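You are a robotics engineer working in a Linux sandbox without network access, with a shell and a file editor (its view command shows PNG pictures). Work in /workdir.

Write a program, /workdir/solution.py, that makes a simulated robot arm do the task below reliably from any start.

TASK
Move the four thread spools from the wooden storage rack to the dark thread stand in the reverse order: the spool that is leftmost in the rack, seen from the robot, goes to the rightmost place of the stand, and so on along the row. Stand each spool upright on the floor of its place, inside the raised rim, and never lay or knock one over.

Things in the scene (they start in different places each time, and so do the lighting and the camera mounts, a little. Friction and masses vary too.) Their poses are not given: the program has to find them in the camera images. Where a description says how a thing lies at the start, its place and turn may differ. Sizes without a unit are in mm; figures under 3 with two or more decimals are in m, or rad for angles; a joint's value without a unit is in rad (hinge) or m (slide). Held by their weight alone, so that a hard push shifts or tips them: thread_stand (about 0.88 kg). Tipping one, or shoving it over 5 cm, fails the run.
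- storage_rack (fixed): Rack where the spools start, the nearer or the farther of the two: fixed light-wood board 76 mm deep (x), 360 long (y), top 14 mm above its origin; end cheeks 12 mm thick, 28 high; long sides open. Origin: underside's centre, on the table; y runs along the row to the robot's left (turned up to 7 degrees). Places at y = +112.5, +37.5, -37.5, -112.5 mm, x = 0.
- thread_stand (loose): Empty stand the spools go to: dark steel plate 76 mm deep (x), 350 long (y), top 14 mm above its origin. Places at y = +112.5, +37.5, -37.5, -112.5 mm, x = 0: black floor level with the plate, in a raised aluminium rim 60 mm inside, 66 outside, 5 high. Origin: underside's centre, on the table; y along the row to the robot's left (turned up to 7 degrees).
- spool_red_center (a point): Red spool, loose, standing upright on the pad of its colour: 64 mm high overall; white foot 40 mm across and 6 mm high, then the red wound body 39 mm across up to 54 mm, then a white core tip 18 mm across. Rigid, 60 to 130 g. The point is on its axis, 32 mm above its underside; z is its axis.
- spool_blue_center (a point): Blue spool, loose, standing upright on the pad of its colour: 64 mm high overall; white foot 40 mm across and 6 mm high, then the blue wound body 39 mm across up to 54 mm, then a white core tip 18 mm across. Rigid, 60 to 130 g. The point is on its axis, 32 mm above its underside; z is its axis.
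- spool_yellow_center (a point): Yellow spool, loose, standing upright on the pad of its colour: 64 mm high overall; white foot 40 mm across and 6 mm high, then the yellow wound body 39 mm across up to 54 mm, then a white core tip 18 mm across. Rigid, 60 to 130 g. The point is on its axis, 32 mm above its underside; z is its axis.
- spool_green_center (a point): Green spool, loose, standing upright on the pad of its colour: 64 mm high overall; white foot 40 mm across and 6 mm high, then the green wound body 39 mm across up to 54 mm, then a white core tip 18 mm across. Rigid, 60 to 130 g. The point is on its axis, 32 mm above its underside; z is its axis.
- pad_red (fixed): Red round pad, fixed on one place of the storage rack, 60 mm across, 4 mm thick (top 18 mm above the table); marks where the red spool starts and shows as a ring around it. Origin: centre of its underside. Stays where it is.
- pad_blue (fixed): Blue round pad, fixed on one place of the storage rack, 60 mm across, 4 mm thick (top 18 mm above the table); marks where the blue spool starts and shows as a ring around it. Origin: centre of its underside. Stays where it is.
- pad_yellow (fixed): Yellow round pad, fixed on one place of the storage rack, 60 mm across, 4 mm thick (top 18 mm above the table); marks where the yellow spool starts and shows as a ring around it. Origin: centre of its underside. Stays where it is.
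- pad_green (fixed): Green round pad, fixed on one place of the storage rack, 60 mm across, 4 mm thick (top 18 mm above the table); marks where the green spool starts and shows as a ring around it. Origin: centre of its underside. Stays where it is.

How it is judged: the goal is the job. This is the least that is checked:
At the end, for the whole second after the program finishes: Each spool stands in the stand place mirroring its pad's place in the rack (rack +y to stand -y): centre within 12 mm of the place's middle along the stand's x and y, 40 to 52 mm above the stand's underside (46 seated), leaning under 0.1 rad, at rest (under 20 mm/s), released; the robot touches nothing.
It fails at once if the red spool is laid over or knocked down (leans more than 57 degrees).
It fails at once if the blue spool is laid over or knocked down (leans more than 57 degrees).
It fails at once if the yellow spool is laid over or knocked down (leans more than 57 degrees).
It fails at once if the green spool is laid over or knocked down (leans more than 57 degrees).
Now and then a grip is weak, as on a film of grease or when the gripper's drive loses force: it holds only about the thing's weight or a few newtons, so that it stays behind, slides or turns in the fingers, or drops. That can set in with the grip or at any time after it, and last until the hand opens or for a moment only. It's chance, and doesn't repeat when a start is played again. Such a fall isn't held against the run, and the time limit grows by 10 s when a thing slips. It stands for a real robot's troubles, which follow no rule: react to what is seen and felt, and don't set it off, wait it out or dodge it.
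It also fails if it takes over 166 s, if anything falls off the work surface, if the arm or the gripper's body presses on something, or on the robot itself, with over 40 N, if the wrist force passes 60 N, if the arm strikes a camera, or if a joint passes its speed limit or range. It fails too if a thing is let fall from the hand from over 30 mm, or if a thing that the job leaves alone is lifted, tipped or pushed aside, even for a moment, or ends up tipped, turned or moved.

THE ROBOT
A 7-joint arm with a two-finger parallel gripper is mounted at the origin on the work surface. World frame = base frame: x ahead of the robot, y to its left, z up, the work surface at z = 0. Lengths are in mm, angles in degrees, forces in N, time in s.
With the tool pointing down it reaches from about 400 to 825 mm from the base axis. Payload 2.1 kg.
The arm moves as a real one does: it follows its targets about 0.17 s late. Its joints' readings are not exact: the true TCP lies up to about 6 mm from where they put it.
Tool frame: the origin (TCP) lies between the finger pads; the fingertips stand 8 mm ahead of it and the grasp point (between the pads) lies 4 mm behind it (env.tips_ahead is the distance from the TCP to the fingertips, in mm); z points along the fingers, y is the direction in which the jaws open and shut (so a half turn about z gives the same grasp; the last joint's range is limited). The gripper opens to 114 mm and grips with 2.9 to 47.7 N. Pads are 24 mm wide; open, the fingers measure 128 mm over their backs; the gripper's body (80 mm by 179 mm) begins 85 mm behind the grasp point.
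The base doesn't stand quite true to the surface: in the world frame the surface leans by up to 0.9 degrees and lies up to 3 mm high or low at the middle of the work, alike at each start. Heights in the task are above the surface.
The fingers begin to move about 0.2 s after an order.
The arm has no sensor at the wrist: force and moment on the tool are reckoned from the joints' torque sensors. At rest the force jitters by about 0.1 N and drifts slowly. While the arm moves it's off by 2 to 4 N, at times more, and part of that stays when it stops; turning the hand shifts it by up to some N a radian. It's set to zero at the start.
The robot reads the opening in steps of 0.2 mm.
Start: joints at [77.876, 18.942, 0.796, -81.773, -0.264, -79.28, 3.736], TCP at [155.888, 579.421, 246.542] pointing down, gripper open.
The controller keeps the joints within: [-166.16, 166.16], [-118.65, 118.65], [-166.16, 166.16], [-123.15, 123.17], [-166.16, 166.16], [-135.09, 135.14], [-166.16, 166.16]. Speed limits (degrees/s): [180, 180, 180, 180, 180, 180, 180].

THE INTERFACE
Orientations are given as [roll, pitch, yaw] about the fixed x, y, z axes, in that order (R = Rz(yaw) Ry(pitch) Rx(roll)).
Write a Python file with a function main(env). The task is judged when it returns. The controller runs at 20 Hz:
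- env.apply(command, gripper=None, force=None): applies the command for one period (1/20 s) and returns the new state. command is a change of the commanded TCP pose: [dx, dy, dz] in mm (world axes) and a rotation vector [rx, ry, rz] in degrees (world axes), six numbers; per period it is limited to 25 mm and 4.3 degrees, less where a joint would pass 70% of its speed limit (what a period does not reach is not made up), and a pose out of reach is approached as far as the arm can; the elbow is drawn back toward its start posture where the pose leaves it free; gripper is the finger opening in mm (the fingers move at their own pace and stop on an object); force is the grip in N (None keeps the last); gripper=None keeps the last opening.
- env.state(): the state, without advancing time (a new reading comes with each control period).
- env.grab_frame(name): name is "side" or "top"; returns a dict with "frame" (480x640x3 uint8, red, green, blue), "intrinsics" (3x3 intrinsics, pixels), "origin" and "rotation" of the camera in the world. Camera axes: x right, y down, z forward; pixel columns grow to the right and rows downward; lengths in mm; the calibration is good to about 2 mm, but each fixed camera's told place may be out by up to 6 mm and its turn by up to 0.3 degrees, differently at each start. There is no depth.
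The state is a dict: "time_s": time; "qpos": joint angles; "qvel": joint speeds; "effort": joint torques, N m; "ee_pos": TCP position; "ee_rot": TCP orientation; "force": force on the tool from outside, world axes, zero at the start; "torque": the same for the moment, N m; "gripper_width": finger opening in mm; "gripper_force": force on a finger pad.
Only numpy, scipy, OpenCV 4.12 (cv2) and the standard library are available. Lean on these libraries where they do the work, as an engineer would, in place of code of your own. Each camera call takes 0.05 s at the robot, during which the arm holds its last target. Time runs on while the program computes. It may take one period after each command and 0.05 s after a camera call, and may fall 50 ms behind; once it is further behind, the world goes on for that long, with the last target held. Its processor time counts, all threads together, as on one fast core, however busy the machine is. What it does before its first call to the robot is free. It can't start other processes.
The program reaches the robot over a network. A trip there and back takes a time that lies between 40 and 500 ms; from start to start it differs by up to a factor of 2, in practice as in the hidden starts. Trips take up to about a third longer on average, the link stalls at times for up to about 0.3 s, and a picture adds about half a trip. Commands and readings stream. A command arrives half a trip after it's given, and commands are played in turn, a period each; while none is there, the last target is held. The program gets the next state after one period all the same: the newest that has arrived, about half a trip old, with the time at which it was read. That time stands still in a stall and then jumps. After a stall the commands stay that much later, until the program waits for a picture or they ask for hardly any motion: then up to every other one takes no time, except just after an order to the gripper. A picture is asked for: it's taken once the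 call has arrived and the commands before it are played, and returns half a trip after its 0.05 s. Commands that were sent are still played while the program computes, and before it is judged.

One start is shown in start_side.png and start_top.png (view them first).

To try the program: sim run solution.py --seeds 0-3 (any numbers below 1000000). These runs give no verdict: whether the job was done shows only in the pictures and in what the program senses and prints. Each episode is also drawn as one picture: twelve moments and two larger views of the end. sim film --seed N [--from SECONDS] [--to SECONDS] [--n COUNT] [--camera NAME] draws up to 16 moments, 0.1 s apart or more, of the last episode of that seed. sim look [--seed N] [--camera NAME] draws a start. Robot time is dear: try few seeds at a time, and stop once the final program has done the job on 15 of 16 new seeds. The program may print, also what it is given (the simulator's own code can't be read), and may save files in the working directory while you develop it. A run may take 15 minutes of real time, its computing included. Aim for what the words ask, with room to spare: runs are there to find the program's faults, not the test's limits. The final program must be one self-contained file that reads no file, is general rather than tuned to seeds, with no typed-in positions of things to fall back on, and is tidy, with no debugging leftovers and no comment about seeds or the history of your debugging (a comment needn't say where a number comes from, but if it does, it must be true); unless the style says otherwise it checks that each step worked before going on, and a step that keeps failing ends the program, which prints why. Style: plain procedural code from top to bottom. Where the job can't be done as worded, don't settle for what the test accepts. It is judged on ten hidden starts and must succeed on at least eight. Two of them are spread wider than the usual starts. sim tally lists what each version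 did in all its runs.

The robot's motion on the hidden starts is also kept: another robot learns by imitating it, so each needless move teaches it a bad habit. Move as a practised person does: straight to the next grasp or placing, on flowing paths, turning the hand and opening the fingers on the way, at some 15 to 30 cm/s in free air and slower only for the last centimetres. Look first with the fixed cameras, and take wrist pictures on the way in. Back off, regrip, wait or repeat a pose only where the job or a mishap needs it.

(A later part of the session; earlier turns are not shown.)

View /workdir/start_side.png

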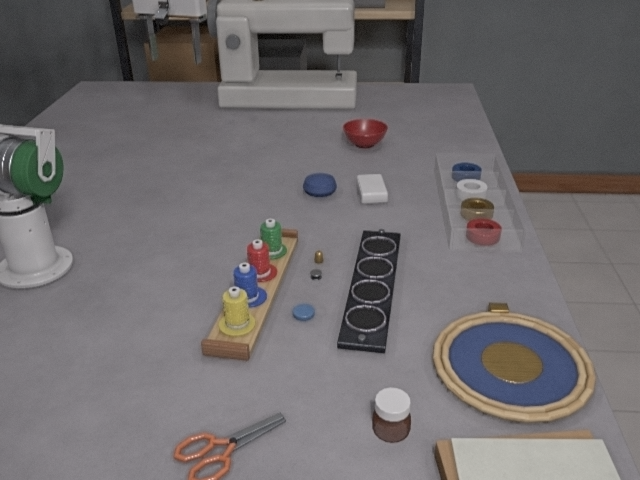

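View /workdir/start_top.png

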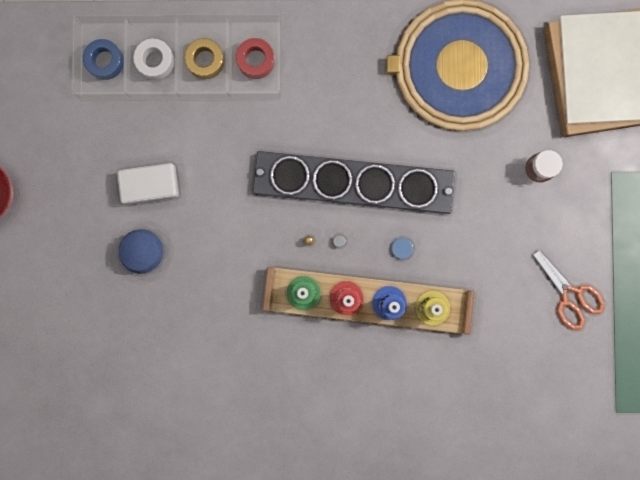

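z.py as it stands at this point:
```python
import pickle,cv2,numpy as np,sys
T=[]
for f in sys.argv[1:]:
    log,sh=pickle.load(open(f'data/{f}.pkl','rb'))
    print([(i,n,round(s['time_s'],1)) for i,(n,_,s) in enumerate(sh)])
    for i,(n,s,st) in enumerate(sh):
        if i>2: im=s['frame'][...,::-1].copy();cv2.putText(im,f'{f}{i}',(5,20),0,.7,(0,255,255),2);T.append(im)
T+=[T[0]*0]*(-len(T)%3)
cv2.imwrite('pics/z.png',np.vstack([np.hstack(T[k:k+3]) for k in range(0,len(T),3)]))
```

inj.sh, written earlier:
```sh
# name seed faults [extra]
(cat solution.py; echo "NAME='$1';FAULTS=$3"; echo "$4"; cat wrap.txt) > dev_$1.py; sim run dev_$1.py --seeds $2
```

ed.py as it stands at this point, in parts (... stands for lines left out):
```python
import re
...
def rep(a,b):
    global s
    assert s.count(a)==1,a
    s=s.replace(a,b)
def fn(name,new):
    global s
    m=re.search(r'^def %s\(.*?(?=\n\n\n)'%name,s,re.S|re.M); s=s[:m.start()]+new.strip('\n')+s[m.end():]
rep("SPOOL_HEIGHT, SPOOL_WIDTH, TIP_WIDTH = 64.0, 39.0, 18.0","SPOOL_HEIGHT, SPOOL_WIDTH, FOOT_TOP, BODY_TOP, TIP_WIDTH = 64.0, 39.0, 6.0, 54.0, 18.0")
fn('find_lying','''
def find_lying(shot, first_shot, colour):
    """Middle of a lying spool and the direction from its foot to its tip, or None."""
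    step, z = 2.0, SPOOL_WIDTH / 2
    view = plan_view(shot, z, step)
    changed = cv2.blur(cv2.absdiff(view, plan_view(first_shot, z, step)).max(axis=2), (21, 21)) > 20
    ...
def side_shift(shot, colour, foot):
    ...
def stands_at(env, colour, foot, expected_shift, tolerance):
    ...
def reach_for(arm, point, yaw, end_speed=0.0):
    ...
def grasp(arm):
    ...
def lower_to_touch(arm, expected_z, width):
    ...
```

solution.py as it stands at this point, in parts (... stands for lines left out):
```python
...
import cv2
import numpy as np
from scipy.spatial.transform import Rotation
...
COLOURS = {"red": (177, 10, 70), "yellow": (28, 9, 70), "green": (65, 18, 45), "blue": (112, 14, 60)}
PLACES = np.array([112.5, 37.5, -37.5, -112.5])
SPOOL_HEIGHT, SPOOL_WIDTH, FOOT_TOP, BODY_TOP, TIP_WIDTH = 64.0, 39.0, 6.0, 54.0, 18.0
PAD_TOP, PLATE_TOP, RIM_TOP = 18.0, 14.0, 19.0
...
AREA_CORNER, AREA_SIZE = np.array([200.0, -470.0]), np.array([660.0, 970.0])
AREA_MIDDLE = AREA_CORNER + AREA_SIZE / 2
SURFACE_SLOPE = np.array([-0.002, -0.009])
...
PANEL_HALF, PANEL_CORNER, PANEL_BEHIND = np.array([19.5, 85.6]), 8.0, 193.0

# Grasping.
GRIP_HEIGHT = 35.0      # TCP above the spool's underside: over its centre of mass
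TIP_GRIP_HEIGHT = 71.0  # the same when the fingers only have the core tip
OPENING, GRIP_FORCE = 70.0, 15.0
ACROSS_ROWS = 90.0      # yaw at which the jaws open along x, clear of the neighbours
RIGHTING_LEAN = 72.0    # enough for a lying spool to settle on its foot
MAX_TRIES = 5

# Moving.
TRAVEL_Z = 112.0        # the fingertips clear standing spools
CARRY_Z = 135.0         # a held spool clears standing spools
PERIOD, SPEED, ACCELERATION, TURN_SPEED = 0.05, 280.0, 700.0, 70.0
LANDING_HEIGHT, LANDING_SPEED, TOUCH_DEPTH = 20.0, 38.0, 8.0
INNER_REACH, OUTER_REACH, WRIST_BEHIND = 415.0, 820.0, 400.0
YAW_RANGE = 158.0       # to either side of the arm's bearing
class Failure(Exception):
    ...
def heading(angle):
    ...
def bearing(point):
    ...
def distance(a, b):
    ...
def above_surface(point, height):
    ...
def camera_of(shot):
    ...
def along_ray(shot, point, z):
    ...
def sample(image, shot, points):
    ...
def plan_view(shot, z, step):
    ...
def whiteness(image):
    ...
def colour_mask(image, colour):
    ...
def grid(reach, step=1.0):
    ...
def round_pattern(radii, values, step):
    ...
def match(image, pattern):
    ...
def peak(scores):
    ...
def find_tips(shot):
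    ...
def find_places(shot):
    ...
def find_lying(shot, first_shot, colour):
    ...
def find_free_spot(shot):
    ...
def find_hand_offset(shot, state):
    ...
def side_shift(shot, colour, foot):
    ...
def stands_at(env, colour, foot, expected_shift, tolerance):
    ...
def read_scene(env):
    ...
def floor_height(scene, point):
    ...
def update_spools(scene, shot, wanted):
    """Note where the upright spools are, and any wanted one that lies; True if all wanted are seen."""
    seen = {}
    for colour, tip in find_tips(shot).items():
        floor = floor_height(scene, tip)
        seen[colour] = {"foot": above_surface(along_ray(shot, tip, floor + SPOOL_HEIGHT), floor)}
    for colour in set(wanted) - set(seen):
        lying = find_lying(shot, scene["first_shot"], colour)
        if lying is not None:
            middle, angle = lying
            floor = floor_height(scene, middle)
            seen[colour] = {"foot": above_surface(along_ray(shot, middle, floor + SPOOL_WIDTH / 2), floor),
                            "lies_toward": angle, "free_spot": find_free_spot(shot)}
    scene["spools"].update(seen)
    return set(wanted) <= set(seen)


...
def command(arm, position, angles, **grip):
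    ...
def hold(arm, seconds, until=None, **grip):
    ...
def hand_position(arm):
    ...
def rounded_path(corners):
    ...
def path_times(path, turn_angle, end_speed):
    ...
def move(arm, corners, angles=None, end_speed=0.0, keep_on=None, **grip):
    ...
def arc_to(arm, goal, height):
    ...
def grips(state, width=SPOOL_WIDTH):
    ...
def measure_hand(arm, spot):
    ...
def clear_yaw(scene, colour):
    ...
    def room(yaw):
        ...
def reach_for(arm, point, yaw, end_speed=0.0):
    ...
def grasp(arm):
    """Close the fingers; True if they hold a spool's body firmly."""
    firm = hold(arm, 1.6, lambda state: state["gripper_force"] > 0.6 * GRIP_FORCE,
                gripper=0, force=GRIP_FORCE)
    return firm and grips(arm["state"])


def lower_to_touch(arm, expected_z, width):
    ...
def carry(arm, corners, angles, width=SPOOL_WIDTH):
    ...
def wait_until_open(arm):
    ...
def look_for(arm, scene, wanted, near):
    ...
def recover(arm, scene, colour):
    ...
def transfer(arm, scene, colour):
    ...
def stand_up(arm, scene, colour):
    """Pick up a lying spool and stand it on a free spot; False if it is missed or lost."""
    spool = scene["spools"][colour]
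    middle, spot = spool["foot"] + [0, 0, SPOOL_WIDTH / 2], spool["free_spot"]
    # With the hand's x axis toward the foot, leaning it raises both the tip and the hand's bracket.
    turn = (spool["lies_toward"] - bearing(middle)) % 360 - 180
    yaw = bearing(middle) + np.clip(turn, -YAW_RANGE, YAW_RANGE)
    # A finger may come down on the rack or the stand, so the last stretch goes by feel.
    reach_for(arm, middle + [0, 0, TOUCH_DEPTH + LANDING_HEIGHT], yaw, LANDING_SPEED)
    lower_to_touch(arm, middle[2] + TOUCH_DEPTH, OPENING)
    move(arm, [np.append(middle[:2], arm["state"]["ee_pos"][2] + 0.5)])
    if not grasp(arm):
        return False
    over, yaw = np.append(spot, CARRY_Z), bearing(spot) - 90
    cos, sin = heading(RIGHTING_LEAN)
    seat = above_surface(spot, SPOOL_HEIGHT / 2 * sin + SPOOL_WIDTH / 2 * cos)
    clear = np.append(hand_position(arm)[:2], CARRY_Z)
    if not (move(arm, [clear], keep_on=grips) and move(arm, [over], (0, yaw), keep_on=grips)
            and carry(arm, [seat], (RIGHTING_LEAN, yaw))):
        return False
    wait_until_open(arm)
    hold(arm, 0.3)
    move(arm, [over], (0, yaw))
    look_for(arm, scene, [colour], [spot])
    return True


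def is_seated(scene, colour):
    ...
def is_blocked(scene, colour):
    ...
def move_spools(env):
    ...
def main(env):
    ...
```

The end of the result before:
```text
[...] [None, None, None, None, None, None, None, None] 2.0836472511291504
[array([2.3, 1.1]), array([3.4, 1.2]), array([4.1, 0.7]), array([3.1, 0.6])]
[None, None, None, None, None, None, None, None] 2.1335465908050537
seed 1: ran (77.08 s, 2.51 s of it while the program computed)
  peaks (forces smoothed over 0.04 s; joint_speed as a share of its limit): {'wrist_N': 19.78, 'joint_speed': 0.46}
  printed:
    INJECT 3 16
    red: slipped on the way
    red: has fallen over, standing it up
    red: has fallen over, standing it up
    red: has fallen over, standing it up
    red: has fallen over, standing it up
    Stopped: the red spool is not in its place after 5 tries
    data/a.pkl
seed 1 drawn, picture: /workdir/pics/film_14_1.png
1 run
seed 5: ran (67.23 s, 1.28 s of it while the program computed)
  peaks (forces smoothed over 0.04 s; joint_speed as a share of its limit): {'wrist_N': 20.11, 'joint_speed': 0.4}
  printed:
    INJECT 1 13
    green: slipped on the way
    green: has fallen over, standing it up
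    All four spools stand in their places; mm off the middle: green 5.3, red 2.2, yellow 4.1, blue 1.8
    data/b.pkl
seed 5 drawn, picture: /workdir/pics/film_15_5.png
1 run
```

```bash
cd /workdir; python3 z.py a; sim film --seed 5 --from 12 --to 38 --n 16 --camera side; python3 -c "
import pickle,numpy as np
np.set_printoptions(precision=0,suppress=True,linewidth=200)
for f,a,b in(('a',22,45),('b',12,38)):
  l,s=pickle.load(open(f'data/{f}.pkl','rb'));print(f)
  for c,k,s in l[::10]:
    if a<s['time_s']<b:print(round(s['time_s'],1),s['qpos'],s['ee_pos'],s['ee_rot'],s['force'],round(s['gripper_width'],1),round(s['gripper_force']))"
```

View /workdir/pics/z.png

```text
[(0, 'top', 0.3), (1, 'side', 1.0), (2, 'top', 4.6), (3, 'side', 9.8), (4, 'side', 16.0), (5, 'side', 20.8), (6, 'top', 23.6), (7, 'top', 32.6), (8, 'top', 41.4), (9, 'top', 50.5), (10, 'top', 75.4)]
picture: /workdir/pics/part_0_5.png
a
22.3 [ 20.  22.  -1. -93.   0. -65. -70.] [564. 163. 137.] [180.  -0.  89.] [2. 1. 1.] 70.0 0
22.8 [ 26.  28.   2. -83.  -1. -68. -61.] [593. 272. 137.] [180.  -0.  90.] [2. 1. 1.] 70.0 0
24.2 [ 31.  29.   3. -82.  -2. -69. -55.] [564. 329. 135.] [-180.    0.   90.] [ 1.  2. -0.] 70.0 0
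24.7 [ 30.  28.   3. -84.  -1. -68. -59.] [564. 310. 132.] [-180.   -0.   92.] [1. 4. 0.] 70.0 0
25.2 [ 22.  24.   4. -90.  -2. -66. -87.] [567. 231. 126.] [-180.    0.  114.] [2. 5. 0.] 70.0 0
25.7 [  13.   22.    7.  -95.   -3.  -64. -127.] [567. 153. 119.] [-180.   -0.  148.] [ 4.  9. -0.] 70.0 0
26.2 [   7.   21.    7.  -97.   -3.  -63. -151.] [568.  84. 113.] [-180.   -0.  166.] [ 2. 11. -0.] 70.0 0
26.7 [   6.   22.    6.  -99.   -2.  -60. -153.] [570.  72.  94.] [180.   0. 166.] [ 1. 10.  2.] 70.0 0
27.2 [   7.   25.    5. -101.   -3.  -54. -153.] [569.  73.  46.] [180.  -0. 166.] [2. 9. 0.] 70.0 0
27.7 [   7.   26.    4. -102.   -3.  -52. -153.] [569.  73.  28.] [-180.   -0.  166.] [2. 9. 1.] 70.0 0
28.2 [   8.   27.    4. -102.   -2.  -52. -154.] [569.  73.  24.] [180.   0. 166.] [ 2. 10.  1.] 70.0 0
28.7 [   8.   27.    4. -102.   -2.  -51. -154.] [569.  73.  20.] [180.  -0. 166.] [ 2.  9. -0.] 70.0 0
29.2 [   8.   27.    3. -102.   -2.  -51. -154.] [569.  73.  16.] [-180.   -0.  166.] [ 3. 10. -0.] 70.0 0
29.7 [   9.   27.    3. -102.   -2.  -51. -154.] [568.  72.  18.] [-180.   -0.  166.] [ 2.  9. -1.] 46.3 12
30.2 [   9.   27.    3. -102.   -2.  -51. -154.] [569.  73.  19.] [-180.   -0.  166.] [ 1.  9. -1.] 49.2 0
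30.7 [  10.   25.    2. -100.   -1.  -54. -152.] [569.  73.  47.] [-180.    0.  163.] [ 2.  9. -1.] 70.0 0
31.2 [  14.   21.   -3.  -96.    1.  -63. -127.] [567.  82. 118.] [180.   0. 138.] [ 4.  7. -0.] 70.0 0
31.7 [ 24.  20.  -6. -95.   2. -65. -89.] [548. 147. 136.] [180.  -0. 106.] [ 2.  2. -1.] 70.0 0
33.0 [ 30.  21.  -6. -95.   2. -65. -66.] [528. 216. 136.] [180.  -0.  90.] [1. 1. 1.] 70.0 0
33.6 [ 30.  21.  -5. -95.   2. -65. -68.] [530. 211. 134.] [180.  -0.  91.] [1. 2. 0.] 70.0 0
34.1 [ 23.  21.  -2. -96.   1. -64. -92.] [543. 167. 125.] [-180.    0.  112.] [3. 5. 0.] 70.0 0
34.5 [  15.   21.    2.  -97.   -1.  -63. -128.] [556. 125. 118.] [-180.   -0.  145.] [2. 9. 1.] 70.0 0
35.1 [   9.   21.    4.  -97.   -1.  -62. -153.] [568.  82. 113.] [-180.   -0.  166.] [ 2. 10. -0.] 70.0 0
35.6 [   9.   23.    3.  -98.   -1.  -59. -154.] [573.  75.  87.] [180.   0. 167.] [2. 9. 1.] 70.0 0
36.1 [   9.   26.    3. -100.   -2.  -54. -154.] [571.  75.  44.] [180.  -0. 167.] [2. 9. 1.] 70.0 0
36.5 [   9.   27.    3. -101.   -1.  -52. -154.] [571.  75.  28.] [-180.    0.  167.] [ 1.  9. -0.] 70.0 0
37.0 [   9.   27.    2. -101.   -1.  -52. -154.] [571.  75.  23.] [-180.    0.  167.] [2. 8. 1.] 70.0 0
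37.5 [  10.   28.    2. -101.   -1.  -51. -154.] [571.  75.  19.] [-180.   -0.  167.] [2. 9. 0.] 70.0 0
38.0 [  10.   28.    2. -101.   -1.  -51. -155.] [571.  75.  16.] [-180.   -0.  167.] [ 2. 10.  0.] 70.0 0
38.5 [  10.   28.    2. -101.   -1.  -51. -155.] [570.  75.  18.] [-180.   -0.  167.] [ 2.  9. -1.] 45.3 13
39.0 [  10.   28.    2. -101.   -1.  -51. -155.] [573.  75.  20.] [180.   0. 167.] [ 1.  9. -0.] 52.6 0
39.6 [  11.   25.    0.  -99.   -0.  -55. -151.] [572.  75.  55.] [180.   0. 162.] [ 2.  9. -1.] 70.0 0
40.1 [  16.   22.   -4.  -95.    2.  -63. -124.] [568.  89. 123.] [180.   0. 135.] [2. 5. 0.] 70.0 0
40.6 [ 24.  21.  -7. -94.   3. -65. -90.] [551. 147. 136.] [180.  -0. 107.] [3. 2. 0.] 70.0 0
42.0 [ 31.  21.  -6. -94.   3. -65. -66.] [530. 218. 136.] [180.  -0.  90.] [1. 2. 1.] 70.0 0
42.5 [ 30.  21.  -6. -94.   2. -65. -69.] [533. 209. 133.] [-180.    0.   92.] [ 2.  3. -0.] 70.0 0
43.0 [ 22.  21.  -2. -96.   1. -64. -96.] [546. 164. 124.] [-180.   -0.  115.] [2. 5. 0.] 70.0 0
43.5 [  14.   21.    2.  -97.   -1.  -63. -132.] [558. 122. 117.] [-180.   -0.  149.] [2. 8. 1.] 70.0 0
44.0 [   9.   21.    3.  -97.   -1.  -62. -153.] [569.  82. 112.] [-180.   -0.  167.] [ 1. 10.  1.] 70.0 0
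44.5 [   9.   23.    3.  -98.   -1.  -58. -154.] [572.  77.  79.] [-180.   -0.  167.] [ 1.  8. -1.] 70.0 0
b
12.1 [  37.    8.    1. -110.   -0.  -61.  -52.] [389. 259. 135.] [-180.    0.   90.] [ 0. -1. -0.] 70.0 0
12.6 [  37.    9.    1. -110.   -0.  -62.  -52.] [391. 258. 135.] [-180.    0.   90.] [-1. -1.  1.] 70.0 0
13.1 [  31.   15.   -2. -104.    1.  -61.  -57.] [471. 219. 123.] [180.  -0.  86.] [-1. -1. -1.] 70.0 0
13.6 [ 26.  21.  -3. -97.   1. -62. -60.] [535. 187. 114.] [180.  -0.  82.] [ 0. -1.  0.] 70.0 0
14.1 [ 25.  23.  -3. -97.   1. -59. -61.] [545. 184.  88.] [180.  -0.  82.] [-0. -0.  1.] 70.0 0
14.6 [  24.   26.   -3. -100.    1.  -54.  -61.] [543. 184.  44.] [-180.    0.   82.] [0. 0. 0.] 70.0 0
15.1 [  24.   27.   -2. -101.    1.  -52.  -61.] [543. 184.  27.] [-180.   -0.   82.] [-1. -1.  1.] 70.0 0
15.6 [  24.   28.   -2. -101.    1.  -52.  -61.] [543. 184.  24.] [180.  -0.  82.] [-1. -0.  0.] 70.0 0
16.1 [  24.   28.   -2. -101.    1.  -51.  -61.] [543. 184.  22.] [180.   0.  82.] [-3. -1.  6.] 70.0 2
16.6 [  24.   28.   -2. -101.    1.  -51.  -61.] [543. 184.  21.] [180.   0.  82.] [-6. -2. 16.] 70.0 8
17.1 [  24.   28.   -2. -101.    1.  -51.  -61.] [547. 182.  21.] [179.   0.  83.] [ 1. -1.  2.] 53.2 1
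17.6 [  24.   28.   -2. -101.    1.  -52.  -61.] [542. 183.  21.] [-180.    0.   82.] [-0. -0. -2.] 38.8 15
18.1 [ 24.  25.  -2. -99.   1. -56. -61.] [542. 182.  58.] [-180.    0.   82.] [-0. -0. -1.] 38.8 15
18.6 [ 24.  21.  -2. -95.   1. -64. -60.] [543. 183. 128.] [180.  -0.  82.] [-1. -0. -1.] 38.8 15
19.1 [ 23.  18.  -3. -98.   1. -64. -61.] [531. 160. 136.] [180.  -0.  81.] [ 0.  0. -1.] 38.8 15
19.6 [  21.   14.   -7. -103.    2.  -63.  -55.] [501.  98. 136.] [-180.    0.   69.] [ 2.  1. -1.] 38.8 15
20.1 [  19.   11.  -11. -107.    2.  -62.  -40.] [473.  42. 136.] [-180.    0.   48.] [ 3.  0. -0.] 38.8 15
20.6 [  18.    9.  -16. -111.    3.  -61.  -18.] [444. -17. 136.] [-180.    0.   18.] [ 4. -1. -1.] 38.8 15
21.1 [  15.    7.  -22. -113.    3.  -61.    8.] [415. -76. 136.] [-180.    0.  -15.] [ 6. -3. -0.] 38.8 15
21.6 [  12.    7.  -27. -113.    4.  -61.   33.] [ 388. -135.  136.] [180.   0. -50.] [ 6. -4. -0.] 38.8 15
22.1 [   9.    8.  -33. -113.    5.  -62.   56.] [ 359. -189.  135.] [179.   1. -82.] [ 5. -6. -1.] 38.8 15
22.6 [   4.    9.  -38. -112.    7.  -61.   74.] [ 331. -246.  135.] [ 180.    0. -111.] [ 2. -6. -1.] 38.8 15
23.1 [  -4.   13.  -40. -110.   10.  -61.   85.] [ 301. -308.  135.] [-180.    0. -134.] [ 1. -7. -1.] 38.8 15
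23.6 [ -15.   16.  -39. -106.   11.  -61.   87.] [ 272. -365.  135.] [-180.    0. -145.] [ 0. -7. -2.] 38.8 15
24.1 [ -24.   16.  -33. -105.   11.  -62.   85.] [ 264. -389.  132.] [ 180.    1. -146.] [-0. -8. -0.] 38.8 15
24.6 [ -47.   19.  -24. -105.   32.  -67.   60.] [ 259. -389.  106.] [ 179.   22. -146.] [-2. -9. -2.] 38.8 15
25.1 [ -75.   34.  -12. -103.   51.  -85.   35.] [ 258. -389.   80.] [ 179.   54. -146.] [ -3. -10.  -3.] 38.8 15
25.6 [ -86.   45.   -2. -101.   54.  -92.   28.] [ 260. -390.   59.] [ 180.   71. -146.] [ -4. -10.  -7.] 38.8 15
26.1 [ -90.   46.    2. -101.   53.  -90.   29.] [ 262. -391.   44.] [ 180.   72. -146.] [ -3. -10.  -7.] 38.8 15
26.6 [ -92.   46.    6. -101.   52.  -89.   29.] [ 263. -390.   42.] [ 179.   73. -147.] [ -4. -10.  -2.] 38.8 15
27.1 [ -94.   46.    8. -102.   50.  -87.   31.] [ 260. -390.   36.] [ 177.   72. -149.] [ -2. -11.  -7.] 50.2 0
27.6 [ -96.   46.   10. -102.   49.  -86.   31.] [ 261. -390.   39.] [ 179.   72. -147.] [ -4. -10.  -8.] 70.0 0
28.1 [ -96.   44.   12. -103.   48.  -85.   33.] [ 261. -390.   46.] [ 179.   70. -147.] [ -4. -10.  -9.] 70.0 0
28.6 [ -87.   26.    8. -107.   40.  -73.   46.] [ 262. -389.   77.] [ 179.   47. -146.] [ -3. -10.  -6.] 70.0 0
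29.1 [ -66.   11.    6. -111.   15.  -61.   77.] [ 266. -385.  108.] [ 179.   15. -146.] [-1. -7. -3.] 70.0 0
29.6 [ -56.    8.    5. -111.   -0.  -61.   95.] [ 264. -384.  133.] [ 180.    1. -146.] [-0. -7. -1.] 70.0 0
30.1 [ -53.    8.    4. -111.   -1.  -61.   93.] [ 281. -375.  136.] [-180.    0. -141.] [ 0. -7. -1.] 70.0 0
30.6 [ -51.    7.    5. -111.   -1.  -61.   81.] [ 298. -360.  137.] [-180.   -0. -126.] [ 1. -7.  0.] 70.0 0
31.1 [ -48.    7.    6. -111.   -1.  -61.   59.] [ 318. -342.  137.] [-180.   -0. -101.] [ 2. -8. -0.] 70.0 0
31.6 [ -46.    7.    8. -111.   -1.  -61.   32.] [ 337. -324.  137.] [-180.   -0.  -70.] [ 4. -7. -0.] 70.0 0
32.1 [ -44.    7.    9. -112.   -1.  -61.    1.] [ 354. -305.  137.] [-180.   -0.  -36.] [ 4. -5.  0.] 70.0 0
32.6 [ -42.    7.   10. -112.   -1.  -61.  -30.] [ 371. -284.  137.] [180.  -0.  -1.] [ 4. -2. -0.] 70.0 0
33.1 [ -40.    7.   11. -112.   -1.  -61.  -59.] [ 385. -263.  137.] [180.  -0.  31.] [ 4. -2.  0.] 70.0 0
33.6 [ -37.    7.   11. -112.   -1.  -61.  -84.] [ 399. -241.  137.] [180.  -0.  59.] [ 1. -1.  0.] 70.0 0
34.1 [ -33.    7.   11. -112.   -1.  -61. -101.] [ 412. -218.  137.] [180.   0.  79.] [ 1. -1. -0.] 70.0 0
35.5 [ -27.    7.    8. -111.   -1.  -61. -108.] [ 428. -189.  135.] [-180.   -0.   90.] [-0. -1.  0.] 70.0 0
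36.0 [ -27.    7.    7. -111.   -1.  -61. -109.] [ 426. -193.  135.] [180.   0.  90.] [ 0. -0. -0.] 70.0 0
36.5 [ -33.    7.    0. -113.   -0.  -60. -123.] [ 361. -276.  127.] [180.   0.  90.] [ 0. -0. -0.] 70.0 0
37.0 [ -44.   11.   -6. -111.    1.  -58. -141.] [ 272. -378.  107.] [-180.   -0.   90.] [ 0. -1.  0.] 70.0 0
37.5 [ -47.   17.   -7. -113.    3.  -50. -145.] [ 254. -401.   48.] [180.   0.  90.] [ 1. -2.  1.] 70.0 0
38.0 [ -47.   17.   -7. -114.    3.  -49. -145.] [ 254. -400.   40.] [-180.   -0.   90.] [ 0. -1.  1.] 62.6 0
```

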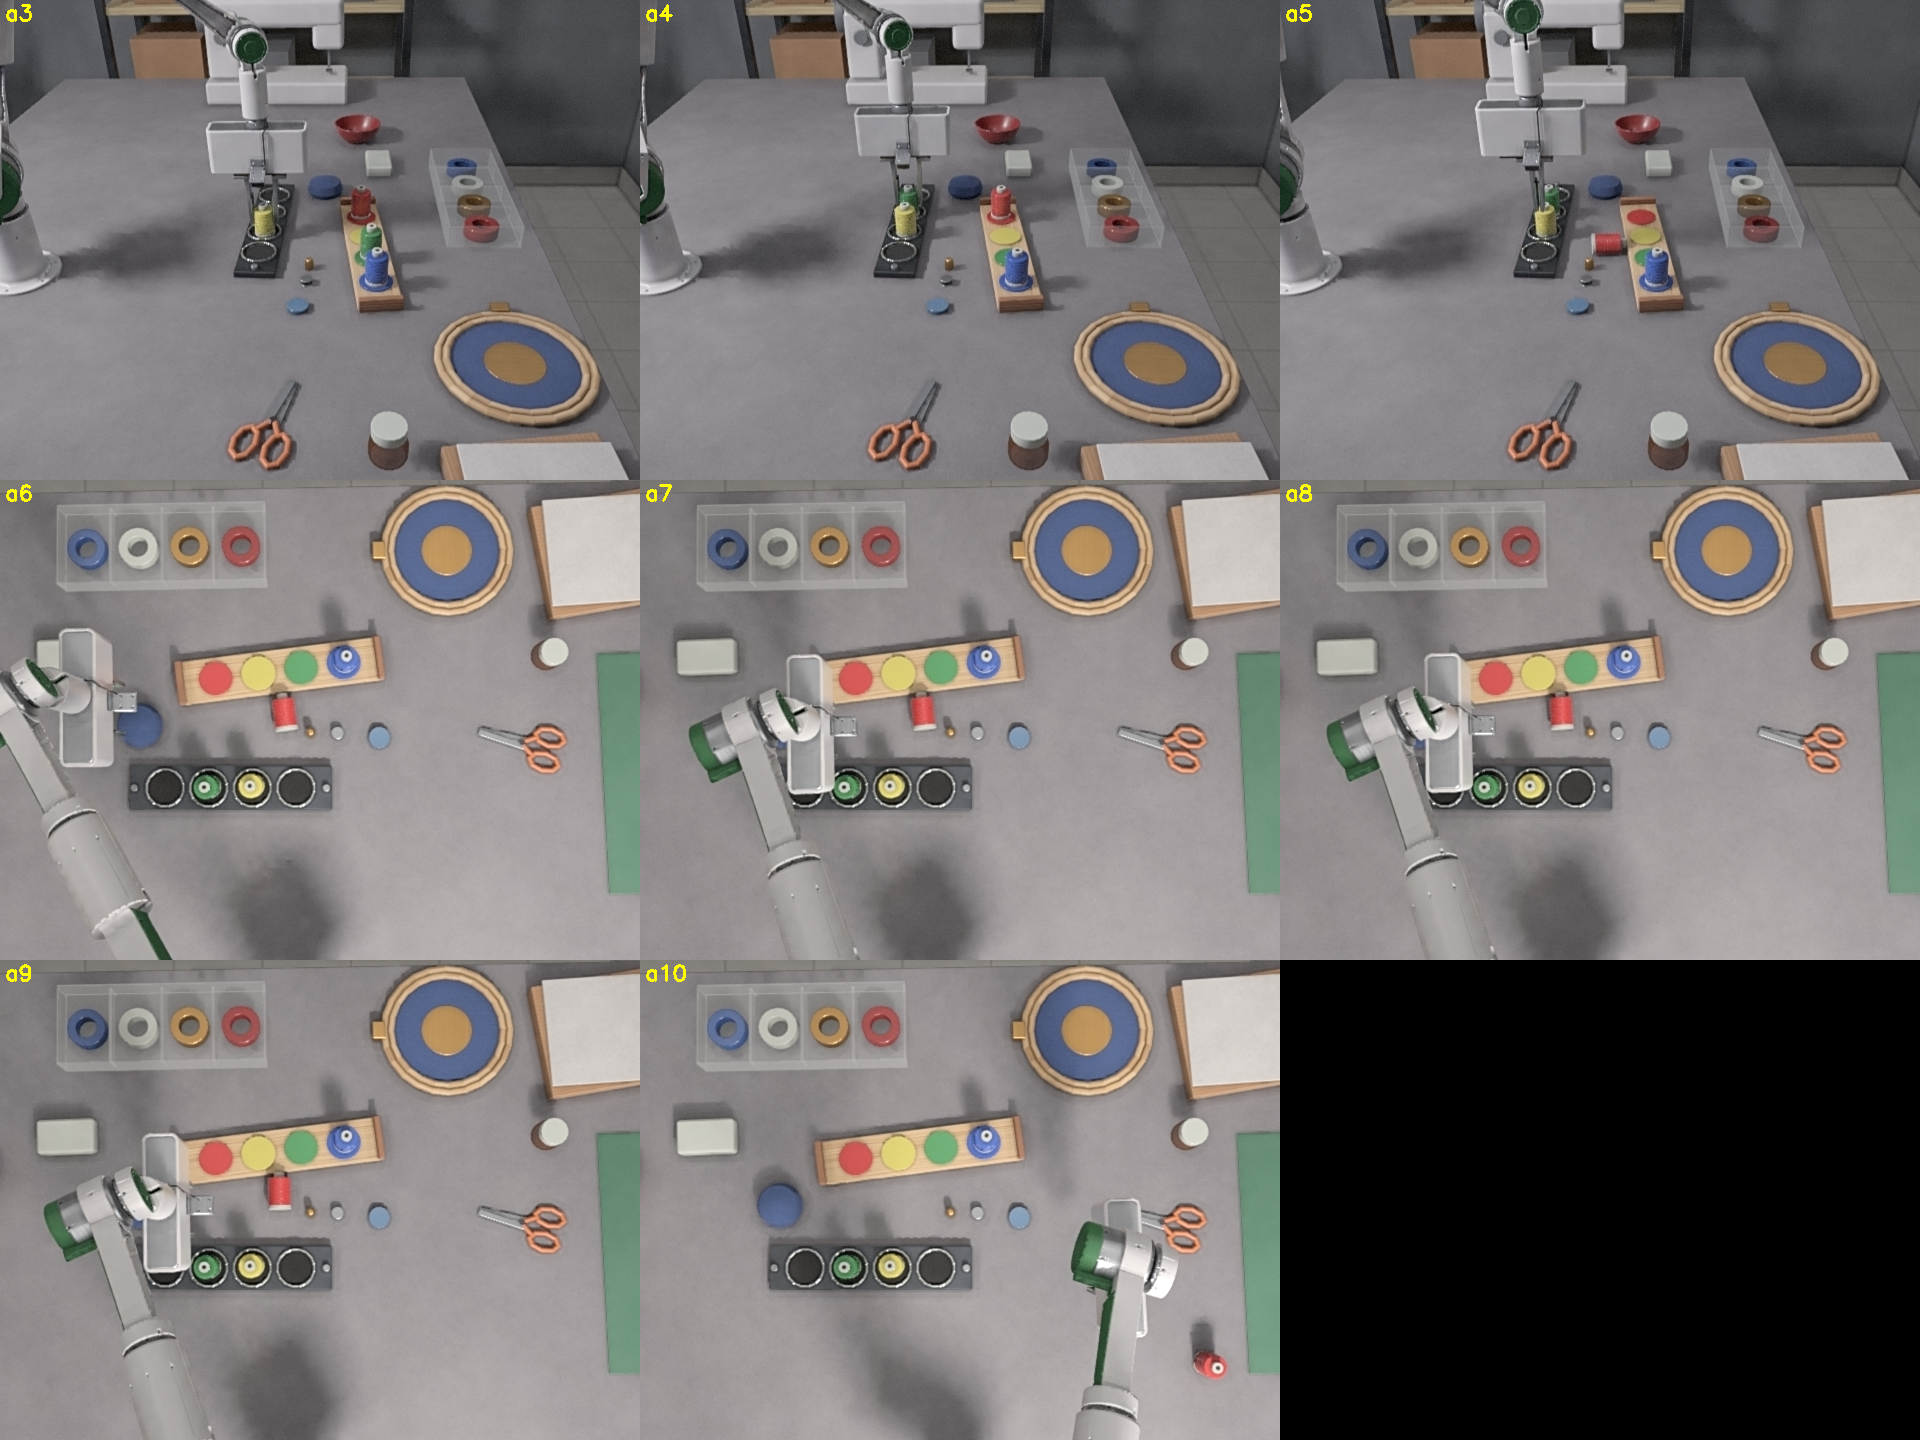

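```bash
cd /workdir; python3 - <<'E'
s=open('solution.py').read()
a='''    firm = hold(arm, 1.6, lambda state: state["gripper_force"] > 0.6 * GRIP_FORCE,
                gripper=0, force=GRIP_FORCE)
    return firm and grips(arm["state"])
'''
b='''    return hold(arm, 1.8, lambda state: grips(state) and state["gripper_force"] > 0.6 * GRIP_FORCE,
                gripper=0, force=GRIP_FORCE)
'''
assert a in s
s=s.replace(a,b).replace('MAX_TRIES = 5','MAX_TRIES = 6')
open('solution.py','w').write(s)
E
sh inj.sh c 2 '{1:24,3:27,5:21}'
```

View /workdir/pics/part_0_5.png

```text
seed 2: ran (34.69 s, 1.33 s of it while the program computed)
  peaks (forces smoothed over 0.04 s; joint_speed as a share of its limit): {'wrist_N': 33.59, 'joint_speed': 0.4}
  printed:
    INJECT 1 24
    red: slipped on the way
    red: not seen in its place from the side
    red: has fallen over, standing it up
    Stopped: there is no free spot to stand a fallen spool up
    data/c.pkl
seed 2 drawn, picture: /workdir/pics/film_16_2.png
1 run
```

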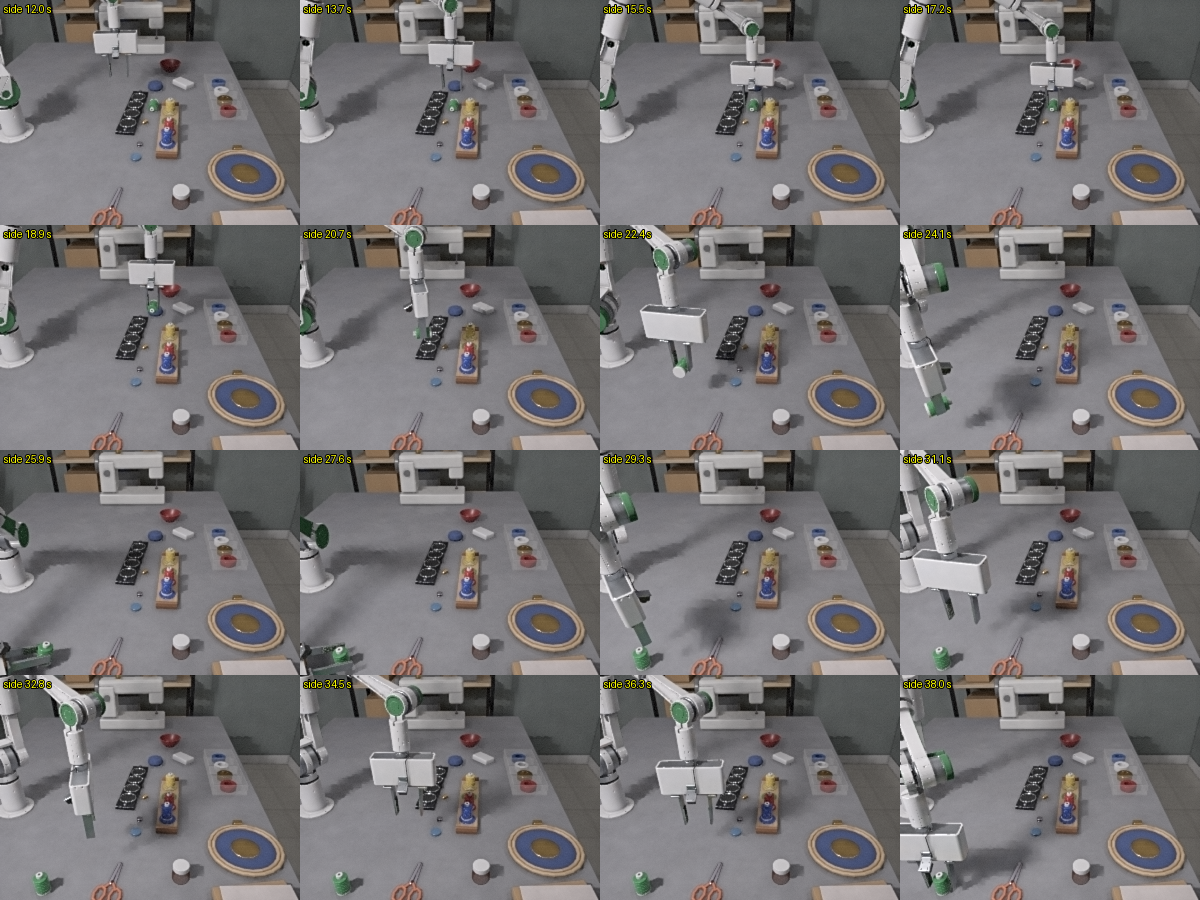

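```bash
cd /workdir; python3 z.py c; sim film --seed 2 --from 7.4 --to 12.5 --n 16 --camera side; python3 -c "
import pickle,numpy as np
np.set_printoptions(precision=0,suppress=True,linewidth=200)
l,s=pickle.load(open(f'data/c.pkl','rb'));p=np.array([155.9,579.4,246.5])
for i,(c,k,s) in enumerate(l):
    p=p+c[:3]
    if 7.2<s['time_s']<12 or (12<s['time_s']<30 and i%10==0):print(round(s['time_s'],2),p,s['ee_pos'],s['force'],round(s['gripper_width'],1),round(s['gripper_force']),k)"
```

View /workdir/pics/z.png

```text
[(0, 'top', 0.3), (1, 'side', 1.0), (2, 'top', 4.7), (3, 'side', 9.8), (4, 'top', 11.7), (5, 'top', 32.7)]
picture: /workdir/pics/part_1_2.png
7.22 [667.  90. 129.] [576.  64. 123.] [-1. -0. -1.] 38.8 15 {}
7.26 [675.  93. 124.] [583.  66. 128.] [-1. -0. -1.] 38.8 15 {}
7.3 [681.  94. 117.] [591.  68. 132.] [-1. -1. -1.] 38.8 15 {}
7.37 [685.  96. 109.] [606.  73. 135.] [-0.  1. -1.] 38.8 15 {}
7.42 [687.  96. 101.] [618.  76. 137.] [-0. -0. -1.] 38.8 15 {}
7.47 [688.  96.  94.] [630.  80. 137.] [-1.  0. -1.] 38.8 15 {'gripper': 44}
7.51 [688.  96.  88.] [639.  82. 136.] [-0. -1. -1.] 38.8 15 {}
7.54 [688.  96.  82.] [647.  85. 135.] [-1. -1. -1.] 38.8 15 {}
7.61 [688.  96.  77.] [662.  89. 132.] [ 1. -0. -0.] 38.8 15 {}
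7.67 [688.  96.  74.] [671.  92. 126.] [ 1.  0. -1.] 38.8 15 {'gripper': 0}
7.72 [688.  96.  71.] [677.  93. 120.] [ 1. -0. -1.] 38.8 15 {}
7.75 [688.  96.  68.] [680.  94. 115.] [ 1.  0. -1.] 38.8 15 {}
7.82 [688.  96.  66.] [684.  95. 106.] [-0.  0. -0.] 38.8 15 {}
7.86 [688.  96.  64.] [685.  96. 100.] [-0. -1. -1.] 38.8 15 {}
7.91 [688.  96.  63.] [687.  96.  94.] [ 0. -1. -0.] 40.2 0 {}
7.95 [688.  96.  61.] [688.  96.  90.] [-1. -1.  1.] 42.4 0 {}
8.01 [688.  96.  59.] [691.  97.  84.] [ 3. -0.  2.] 43.5 0 {}
8.06 [688.  96.  59.] [690.  97.  80.] [1. 1. 1.] 43.9 0 {}
8.12 [688.  96.  59.] [688.  96.  75.] [-3.  1. 12.] 41.8 7 {}
8.17 [688.  96.  59.] [692.  96.  74.] [ 1. -0. 10.] 36.7 7 {}
8.21 [688.  96.  59.] [692.  96.  74.] [-1.  0. 14.] 35.7 16 {}
8.27 [688.  96.  59.] [692.  96.  74.] [-2.  1. 18.] 35.7 17 {}
8.31 [688.  96.  59.] [692.  96.  74.] [-3.  1. 22.] 35.7 18 {}
8.36 [688.  96.  59.] [693.  96.  74.] [-5.  0. 25.] 35.7 19 {}
8.42 [688.  96.  59.] [693.  96.  74.] [-6.  1. 28.] 35.7 20 {}
8.46 [688.  96.  59.] [693.  96.  74.] [-6.  1. 29.] 35.7 20 {}
8.51 [688.  96.  59.] [693.  96.  74.] [-7.  0. 30.] 35.7 20 {}
8.57 [688.  96.  59.] [693.  96.  74.] [-7.  0. 30.] 35.7 20 {}
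8.61 [688.  96.  59.] [693.  96.  74.] [-7. -0. 31.] 35.7 20 {}
8.67 [688.  96.  60.] [693.  96.  74.] [-7. -0. 31.] 35.7 20 {}
8.72 [688.  96.  62.] [693.  96.  74.] [-8. -0. 31.] 35.7 20 {}
8.77 [688.  96.  66.] [693.  96.  74.] [-8. -0. 31.] 35.7 20 {}
8.82 [688.  96.  72.] [693.  96.  74.] [-8. -0. 32.] 35.7 20 {}
8.86 [688.  96.  79.] [693.  96.  74.] [-8. -0. 32.] 35.7 20 {}
8.92 [688.  96.  85.] [693.  96.  74.] [-8. -0. 32.] 35.7 20 {}
8.96 [688.  96.  90.] [693.  96.  74.] [-8. -0. 32.] 35.7 20 {}
9.02 [688.  96.  95.] [693.  96.  74.] [-8. -0. 31.] 35.7 20 {}
9.06 [688.  96.  99.] [693.  96.  74.] [-6.  0. 29.] 35.7 19 {}
9.11 [688.  96. 102.] [693.  96.  74.] [-3.  0. 21.] 35.7 18 {}
9.17 [688.  96. 104.] [692.  96.  74.] [-0. -1. 11.] 35.7 15 {}
9.22 [688.  96. 104.] [692.  97.  75.] [ 2. -1.  5.] 34.7 13 {'gripper': 70.0}
9.27 [688.  96. 104.] [689.  97.  77.] [ 1.  1. -2.] 27.9 21 {'gripper': 70.0}
9.31 [688.  96. 104.] [685.  96.  78.] [ 1. -1. -2.] 27.7 21 {'gripper': 70.0}
9.79 [688.  96. 104.] [687.  96. 104.] [ 0.  0. -0.] 44.7 0 {'gripper': 70.0}
9.85 [688.  96. 104.] [687.  96. 104.] [ 0.  0. -1.] 52.4 0 {'gripper': 70.0}
9.89 [688.  96. 105.] [687.  96. 104.] [ 0.  0. -1.] 57.9 0 {}
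9.95 [688.  96. 108.] [687.  96. 104.] [ 0.  0. -1.] 65.5 0 {}
10.0 [688.  96. 112.] [687.  96. 104.] [ 0. -0. -1.] 68.3 0 {}
10.03 [687.  98. 118.] [687.  96. 104.] [-0.  0. -0.] 69.2 0 {}
10.09 [686. 101. 123.] [687.  96. 104.] [ 0. -0. -1.] 69.8 0 {}
10.15 [684. 107. 128.] [688.  96. 104.] [ 0. -0. -1.] 70.0 0 {}
10.2 [680. 115. 132.] [688.  96. 104.] [ 0. -0. -1.] 70.0 0 {}
10.22 [676. 125. 134.] [688.  96. 104.] [ 0. -0. -1.] 70.0 0 {}
10.29 [671. 137. 135.] [688.  96. 106.] [ 0. -0. -2.] 70.0 0 {}
10.34 [666. 150. 135.] [688.  96. 108.] [ 0.  0. -2.] 70.0 0 {}
10.4 [661. 161. 135.] [687.  97. 112.] [-0. -0. -1.] 70.0 0 {}
10.45 [657. 172. 135.] [687.  98. 117.] [ 1. -1. -1.] 70.0 0 {}
10.49 [653. 181. 135.] [686.  99. 121.] [-0. -2. -2.] 70.0 0 {}
10.55 [649. 191. 135.] [684. 105. 126.] [ 1. -2. -1.] 70.0 0 {}
10.59 [646. 199. 135.] [682. 111. 130.] [ 1. -2. -1.] 70.0 0 {}
10.65 [643. 206. 135.] [680. 123. 134.] [ 1. -0.  1.] 70.0 0 {}
10.7 [640. 213. 135.] [677. 135. 136.] [ 2. -0. -0.] 70.0 0 {}
10.75 [637. 219. 135.] [672. 147. 137.] [ 1. -2. -0.] 70.0 0 {}
10.79 [635. 224. 135.] [668. 157. 138.] [ 0. -1.  0.] 70.0 0 {}
10.85 [634. 228. 135.] [661. 169. 138.] [-0. -1. -0.] 70.0 0 {}
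10.9 [632. 232. 135.] [656. 180. 138.] [ 2. -1.  1.] 70.0 0 {}
10.93 [631. 235. 135.] [654. 187. 138.] [ 1. -1. -1.] 70.0 0 {}
10.99 [630. 237. 135.] [649. 198. 138.] [ 1. -1. -0.] 70.0 0 {}
11.05 [630. 238. 135.] [645. 206. 138.] [ 1.  0. -0.] 70.0 0 {}
11.09 [629. 238. 135.] [642. 211. 137.] [ 1. -0.  0.] 70.0 0 {}
11.14 [629. 238. 135.] [640. 217. 137.] [ 0.  0. -1.] 70.0 0 {}
11.2 [629. 238. 135.] [637. 223. 136.] [ 0. -0.  0.] 70.0 0 {}
11.25 [629. 238. 135.] [635. 227. 136.] [-0. -0.  0.] 70.0 0 {}
12.32 [630. 229. 133.] [630. 238. 135.] [ 1. -1. -0.] 70.0 0 {}
12.82 [631. 200. 124.] [629. 228. 131.] [-1.  0.  1.] 70.0 0 {}
13.32 [631. 171. 115.] [631. 196. 126.] [ 0. -0.  0.] 70.0 0 {}
13.82 [632. 162.  93.] [632. 169. 117.] [-0. -1.  0.] 70.0 0 {}
14.32 [632. 162.  44.] [631. 162.  80.] [-1. -1.  0.] 70.0 0 {}
14.82 [632. 162.  27.] [632. 162.  42.] [-2. -2.  0.] 70.0 0 {}
15.32 [632. 162.  35.] [632. 163.  35.] [-10.  -3.  30.] 70.0 15 {}
15.82 [632. 162.  36.] [632. 163.  35.] [-4. -1.  9.] 70.0 4 {'gripper': 0, 'force': 15.0}
16.32 [632. 162.  43.] [630. 168.  35.] [-2.  0.  7.] 39.4 14 {}
16.79 [632. 162. 121.] [630. 160.  47.] [-1. -3. -3.] 39.4 14 {}
17.3 [624. 151. 135.] [631. 161. 117.] [-1. -2. -2.] 39.4 14 {}
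17.82 [574.  78. 135.] [623. 153. 136.] [-0.  0. -1.] 39.4 14 {}
18.32 [524.   5. 135.] [576.  79. 137.] [-1. -1. -1.] 39.4 14 {}
18.82 [474. -68. 135.] [526.   4. 137.] [-2. -1. -1.] 39.4 14 {}
19.32 [ 424. -142.  135.] [476. -67. 137.] [-3. -1. -1.] 39.4 14 {}
19.82 [ 374. -215.  135.] [ 431. -134.  137.] [-3.  0. -1.] 39.4 14 {}
20.32 [ 324. -289.  135.] [ 381. -209.  137.] [-3.  1. -1.] 39.4 14 {}
20.8 [ 274. -361.  135.] [ 329. -276.  136.] [-3.  2. -1.] 39.4 14 {}
21.32 [ 254. -391.  134.] [ 277. -353.  136.] [-2.  3. -1.] 39.4 14 {}
21.82 [ 254. -391.  111.] [ 254. -389.  135.] [-2.  3. -1.] 39.4 14 {}
22.32 [ 254. -391.   87.] [ 255. -390.  113.] [-2.  2.  0.] 39.4 14 {}
22.82 [ 254. -391.   63.] [ 251. -389.   86.] [-3.  2. -0.] 39.4 14 {}
23.32 [ 254. -391.   44.] [ 251. -390.   62.] [-4.  2. -1.] 39.4 14 {}
23.82 [ 254. -391.   39.] [ 255. -392.   48.] [-5.  1.  5.] 39.4 14 {}
24.32 [ 254. -391.   39.] [ 257. -392.   46.] [-5.  0. 12.] 38.8 15 {'gripper': 70.0}
24.82 [ 254. -391.   39.] [ 253. -391.   36.] [-4.  1.  1.] 47.9 0 {'gripper': 70.0}
25.32 [ 254. -391.   48.] [ 254. -391.   39.] [-4.  2. -2.] 70.0 0 {}
25.82 [ 254. -391.   79.] [ 254. -391.   45.] [-3.  2. -2.] 70.0 0 {}
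26.32 [ 254. -391.  110.] [ 254. -390.   75.] [-5.  1. -2.] 70.0 0 {}
26.82 [ 254. -391.  135.] [ 259. -386.  107.] [-4.  2.  0.] 70.0 0 {}
27.32 [ 272. -374.  135.] [ 257. -385.  133.] [-3.  3. -0.] 70.0 0 {}
27.82 [ 291. -357.  135.] [ 273. -376.  136.] [-3.  2. -1.] 70.0 0 {}
28.32 [ 311. -340.  135.] [ 291. -360.  137.] [-4.  2.  0.] 70.0 0 {}
28.82 [ 329. -322.  135.] [ 310. -343.  137.] [-4.  1.  0.] 70.0 0 {}
29.32 [ 347. -302.  135.] [ 329. -325.  137.] [-5. -0. -0.] 70.0 0 {}
29.82 [ 363. -282.  135.] [ 346. -306.  137.] [-4. -2. -1.] 70.0 0 {}
```

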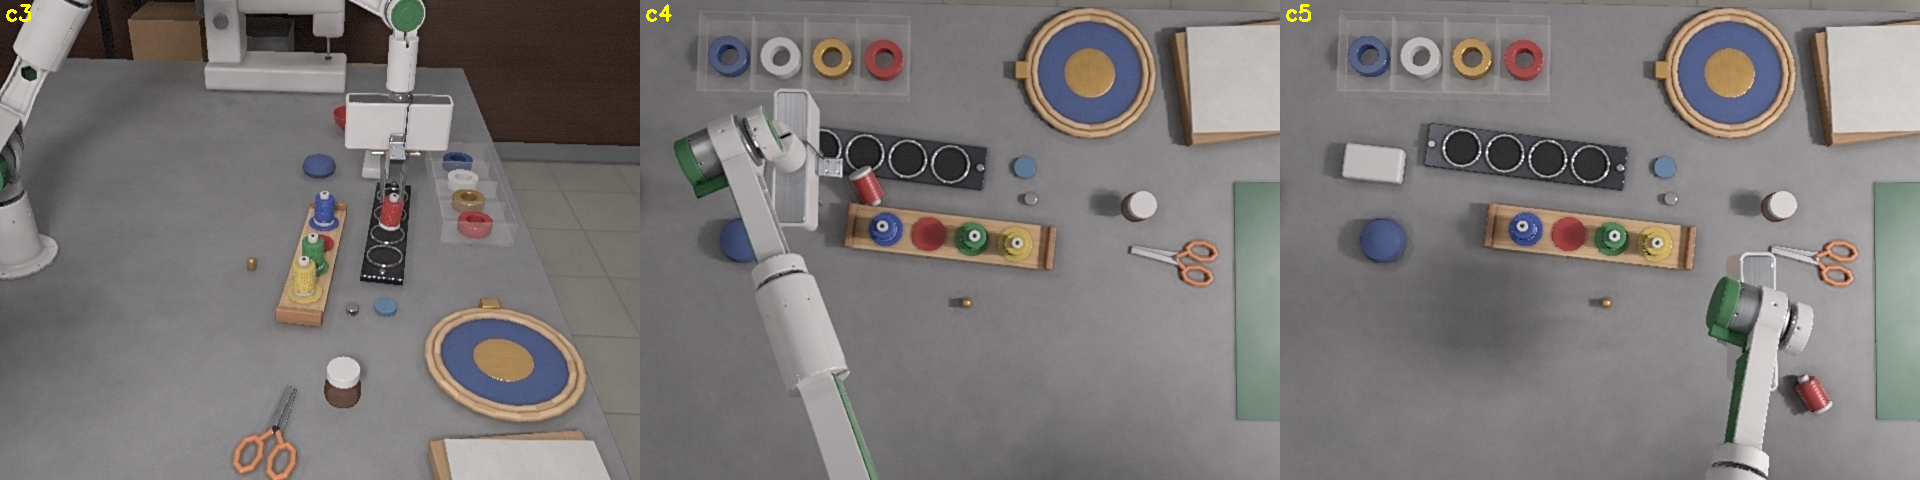

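```bash
cd /workdir; cat > ed2.py <<'E'
exec(open('ed.py').read().split('rep("SPOOL_HEIGHT')[0])
fn('transfer','''
def finish_after_slip(arm, goal):
    """The spool's body has left the fingers; True if the spool may be in its place all the same."""
    by_the_tip = goal + [0, 0, TIP_GRIP_HEIGHT]
    here = hand_position(arm)
    if distance(here, goal) < 10 and here[2] < by_the_tip[2]:
        # It has dropped onto the floor of its place: ease the fingertips off its shoulder.
        move(arm, [np.append(here[:2], min(arm["state"]["ee_pos"][2], by_the_tip[2]))], gripper=OPENING)
        return True
    if hold(arm, 0.6, lambda state: state["gripper_width"] < TIP_WIDTH - 4):
        return False
    # The fingers have caught the core tip; opening them now would drop the spool.
    corners = arc_to(arm, by_the_tip, CARRY_Z + TIP_GRIP_HEIGHT - GRIP_HEIGHT)
    return carry(arm, corners, (0, ACROSS_ROWS), arm["state"]["gripper_width"])


def transfer(arm, scene, colour):
    """Take an upright spool to its place and note where it ends up; False if it is missed or lost."""
    goal = scene["goals"][colour]
    reach_for(arm, scene["spools"][colour]["foot"] + [0, 0, GRIP_HEIGHT], clear_yaw(scene, colour))
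    if not grasp(arm):
        print(f"{colour}: no firm grip")
        return False
    if not carry(arm, arc_to(arm, goal + [0, 0, GRIP_HEIGHT], CARRY_Z), (0, ACROSS_ROWS)):
        print(f"{colour}: slipped on the way")
        if not finish_after_slip(arm, goal):
            return False
    hold(arm, 0.15, gripper=OPENING)
    placed = stands_at(arm["env"], colour, goal, scene["side_error"], 12)
    wait_until_open(arm)
    scene["spools"][colour] = {"foot": goal}
    if not placed:
        print(f"{colour}: not seen in its place from the side")
        look_for(arm, scene, [colour], [goal])
    return True
''')
rep(''',
                            "lies_toward": angle, "free_spot": find_free_spot(shot)}''',''',
                            "lies_toward": angle}''')
rep('spool["free_spot"]','find_free_spot(scene["first_shot"])')
open('solution.py','w').write(s)
E
python3 ed2.py; sh inj.sh c 2 '{1:24,2:27,3:21}'
```

```text
seed 2: ran (88.63 s, 1.93 s of it while the program computed)
  peaks (forces smoothed over 0.04 s; joint_speed as a share of its limit): {'wrist_N': 27.04, 'joint_speed': 0.4}
  printed:
    INJECT 1 24
    red: slipped on the way
    INJECT 2 27
    green: slipped on the way
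    green: not seen in its place from the side
    green: has fallen over, standing it up
    INJECT 3 21
    green: no firm grip
    green: not seen in its place from the side
    green: has fallen over, standing it up
    All four spools stand in their places; mm off the middle: red 5.4, green 3.8, blue 7.4, yellow 3.2
    data/c.pkl
seed 2 drawn, picture: /workdir/pics/film_17_2.png
1 run
```

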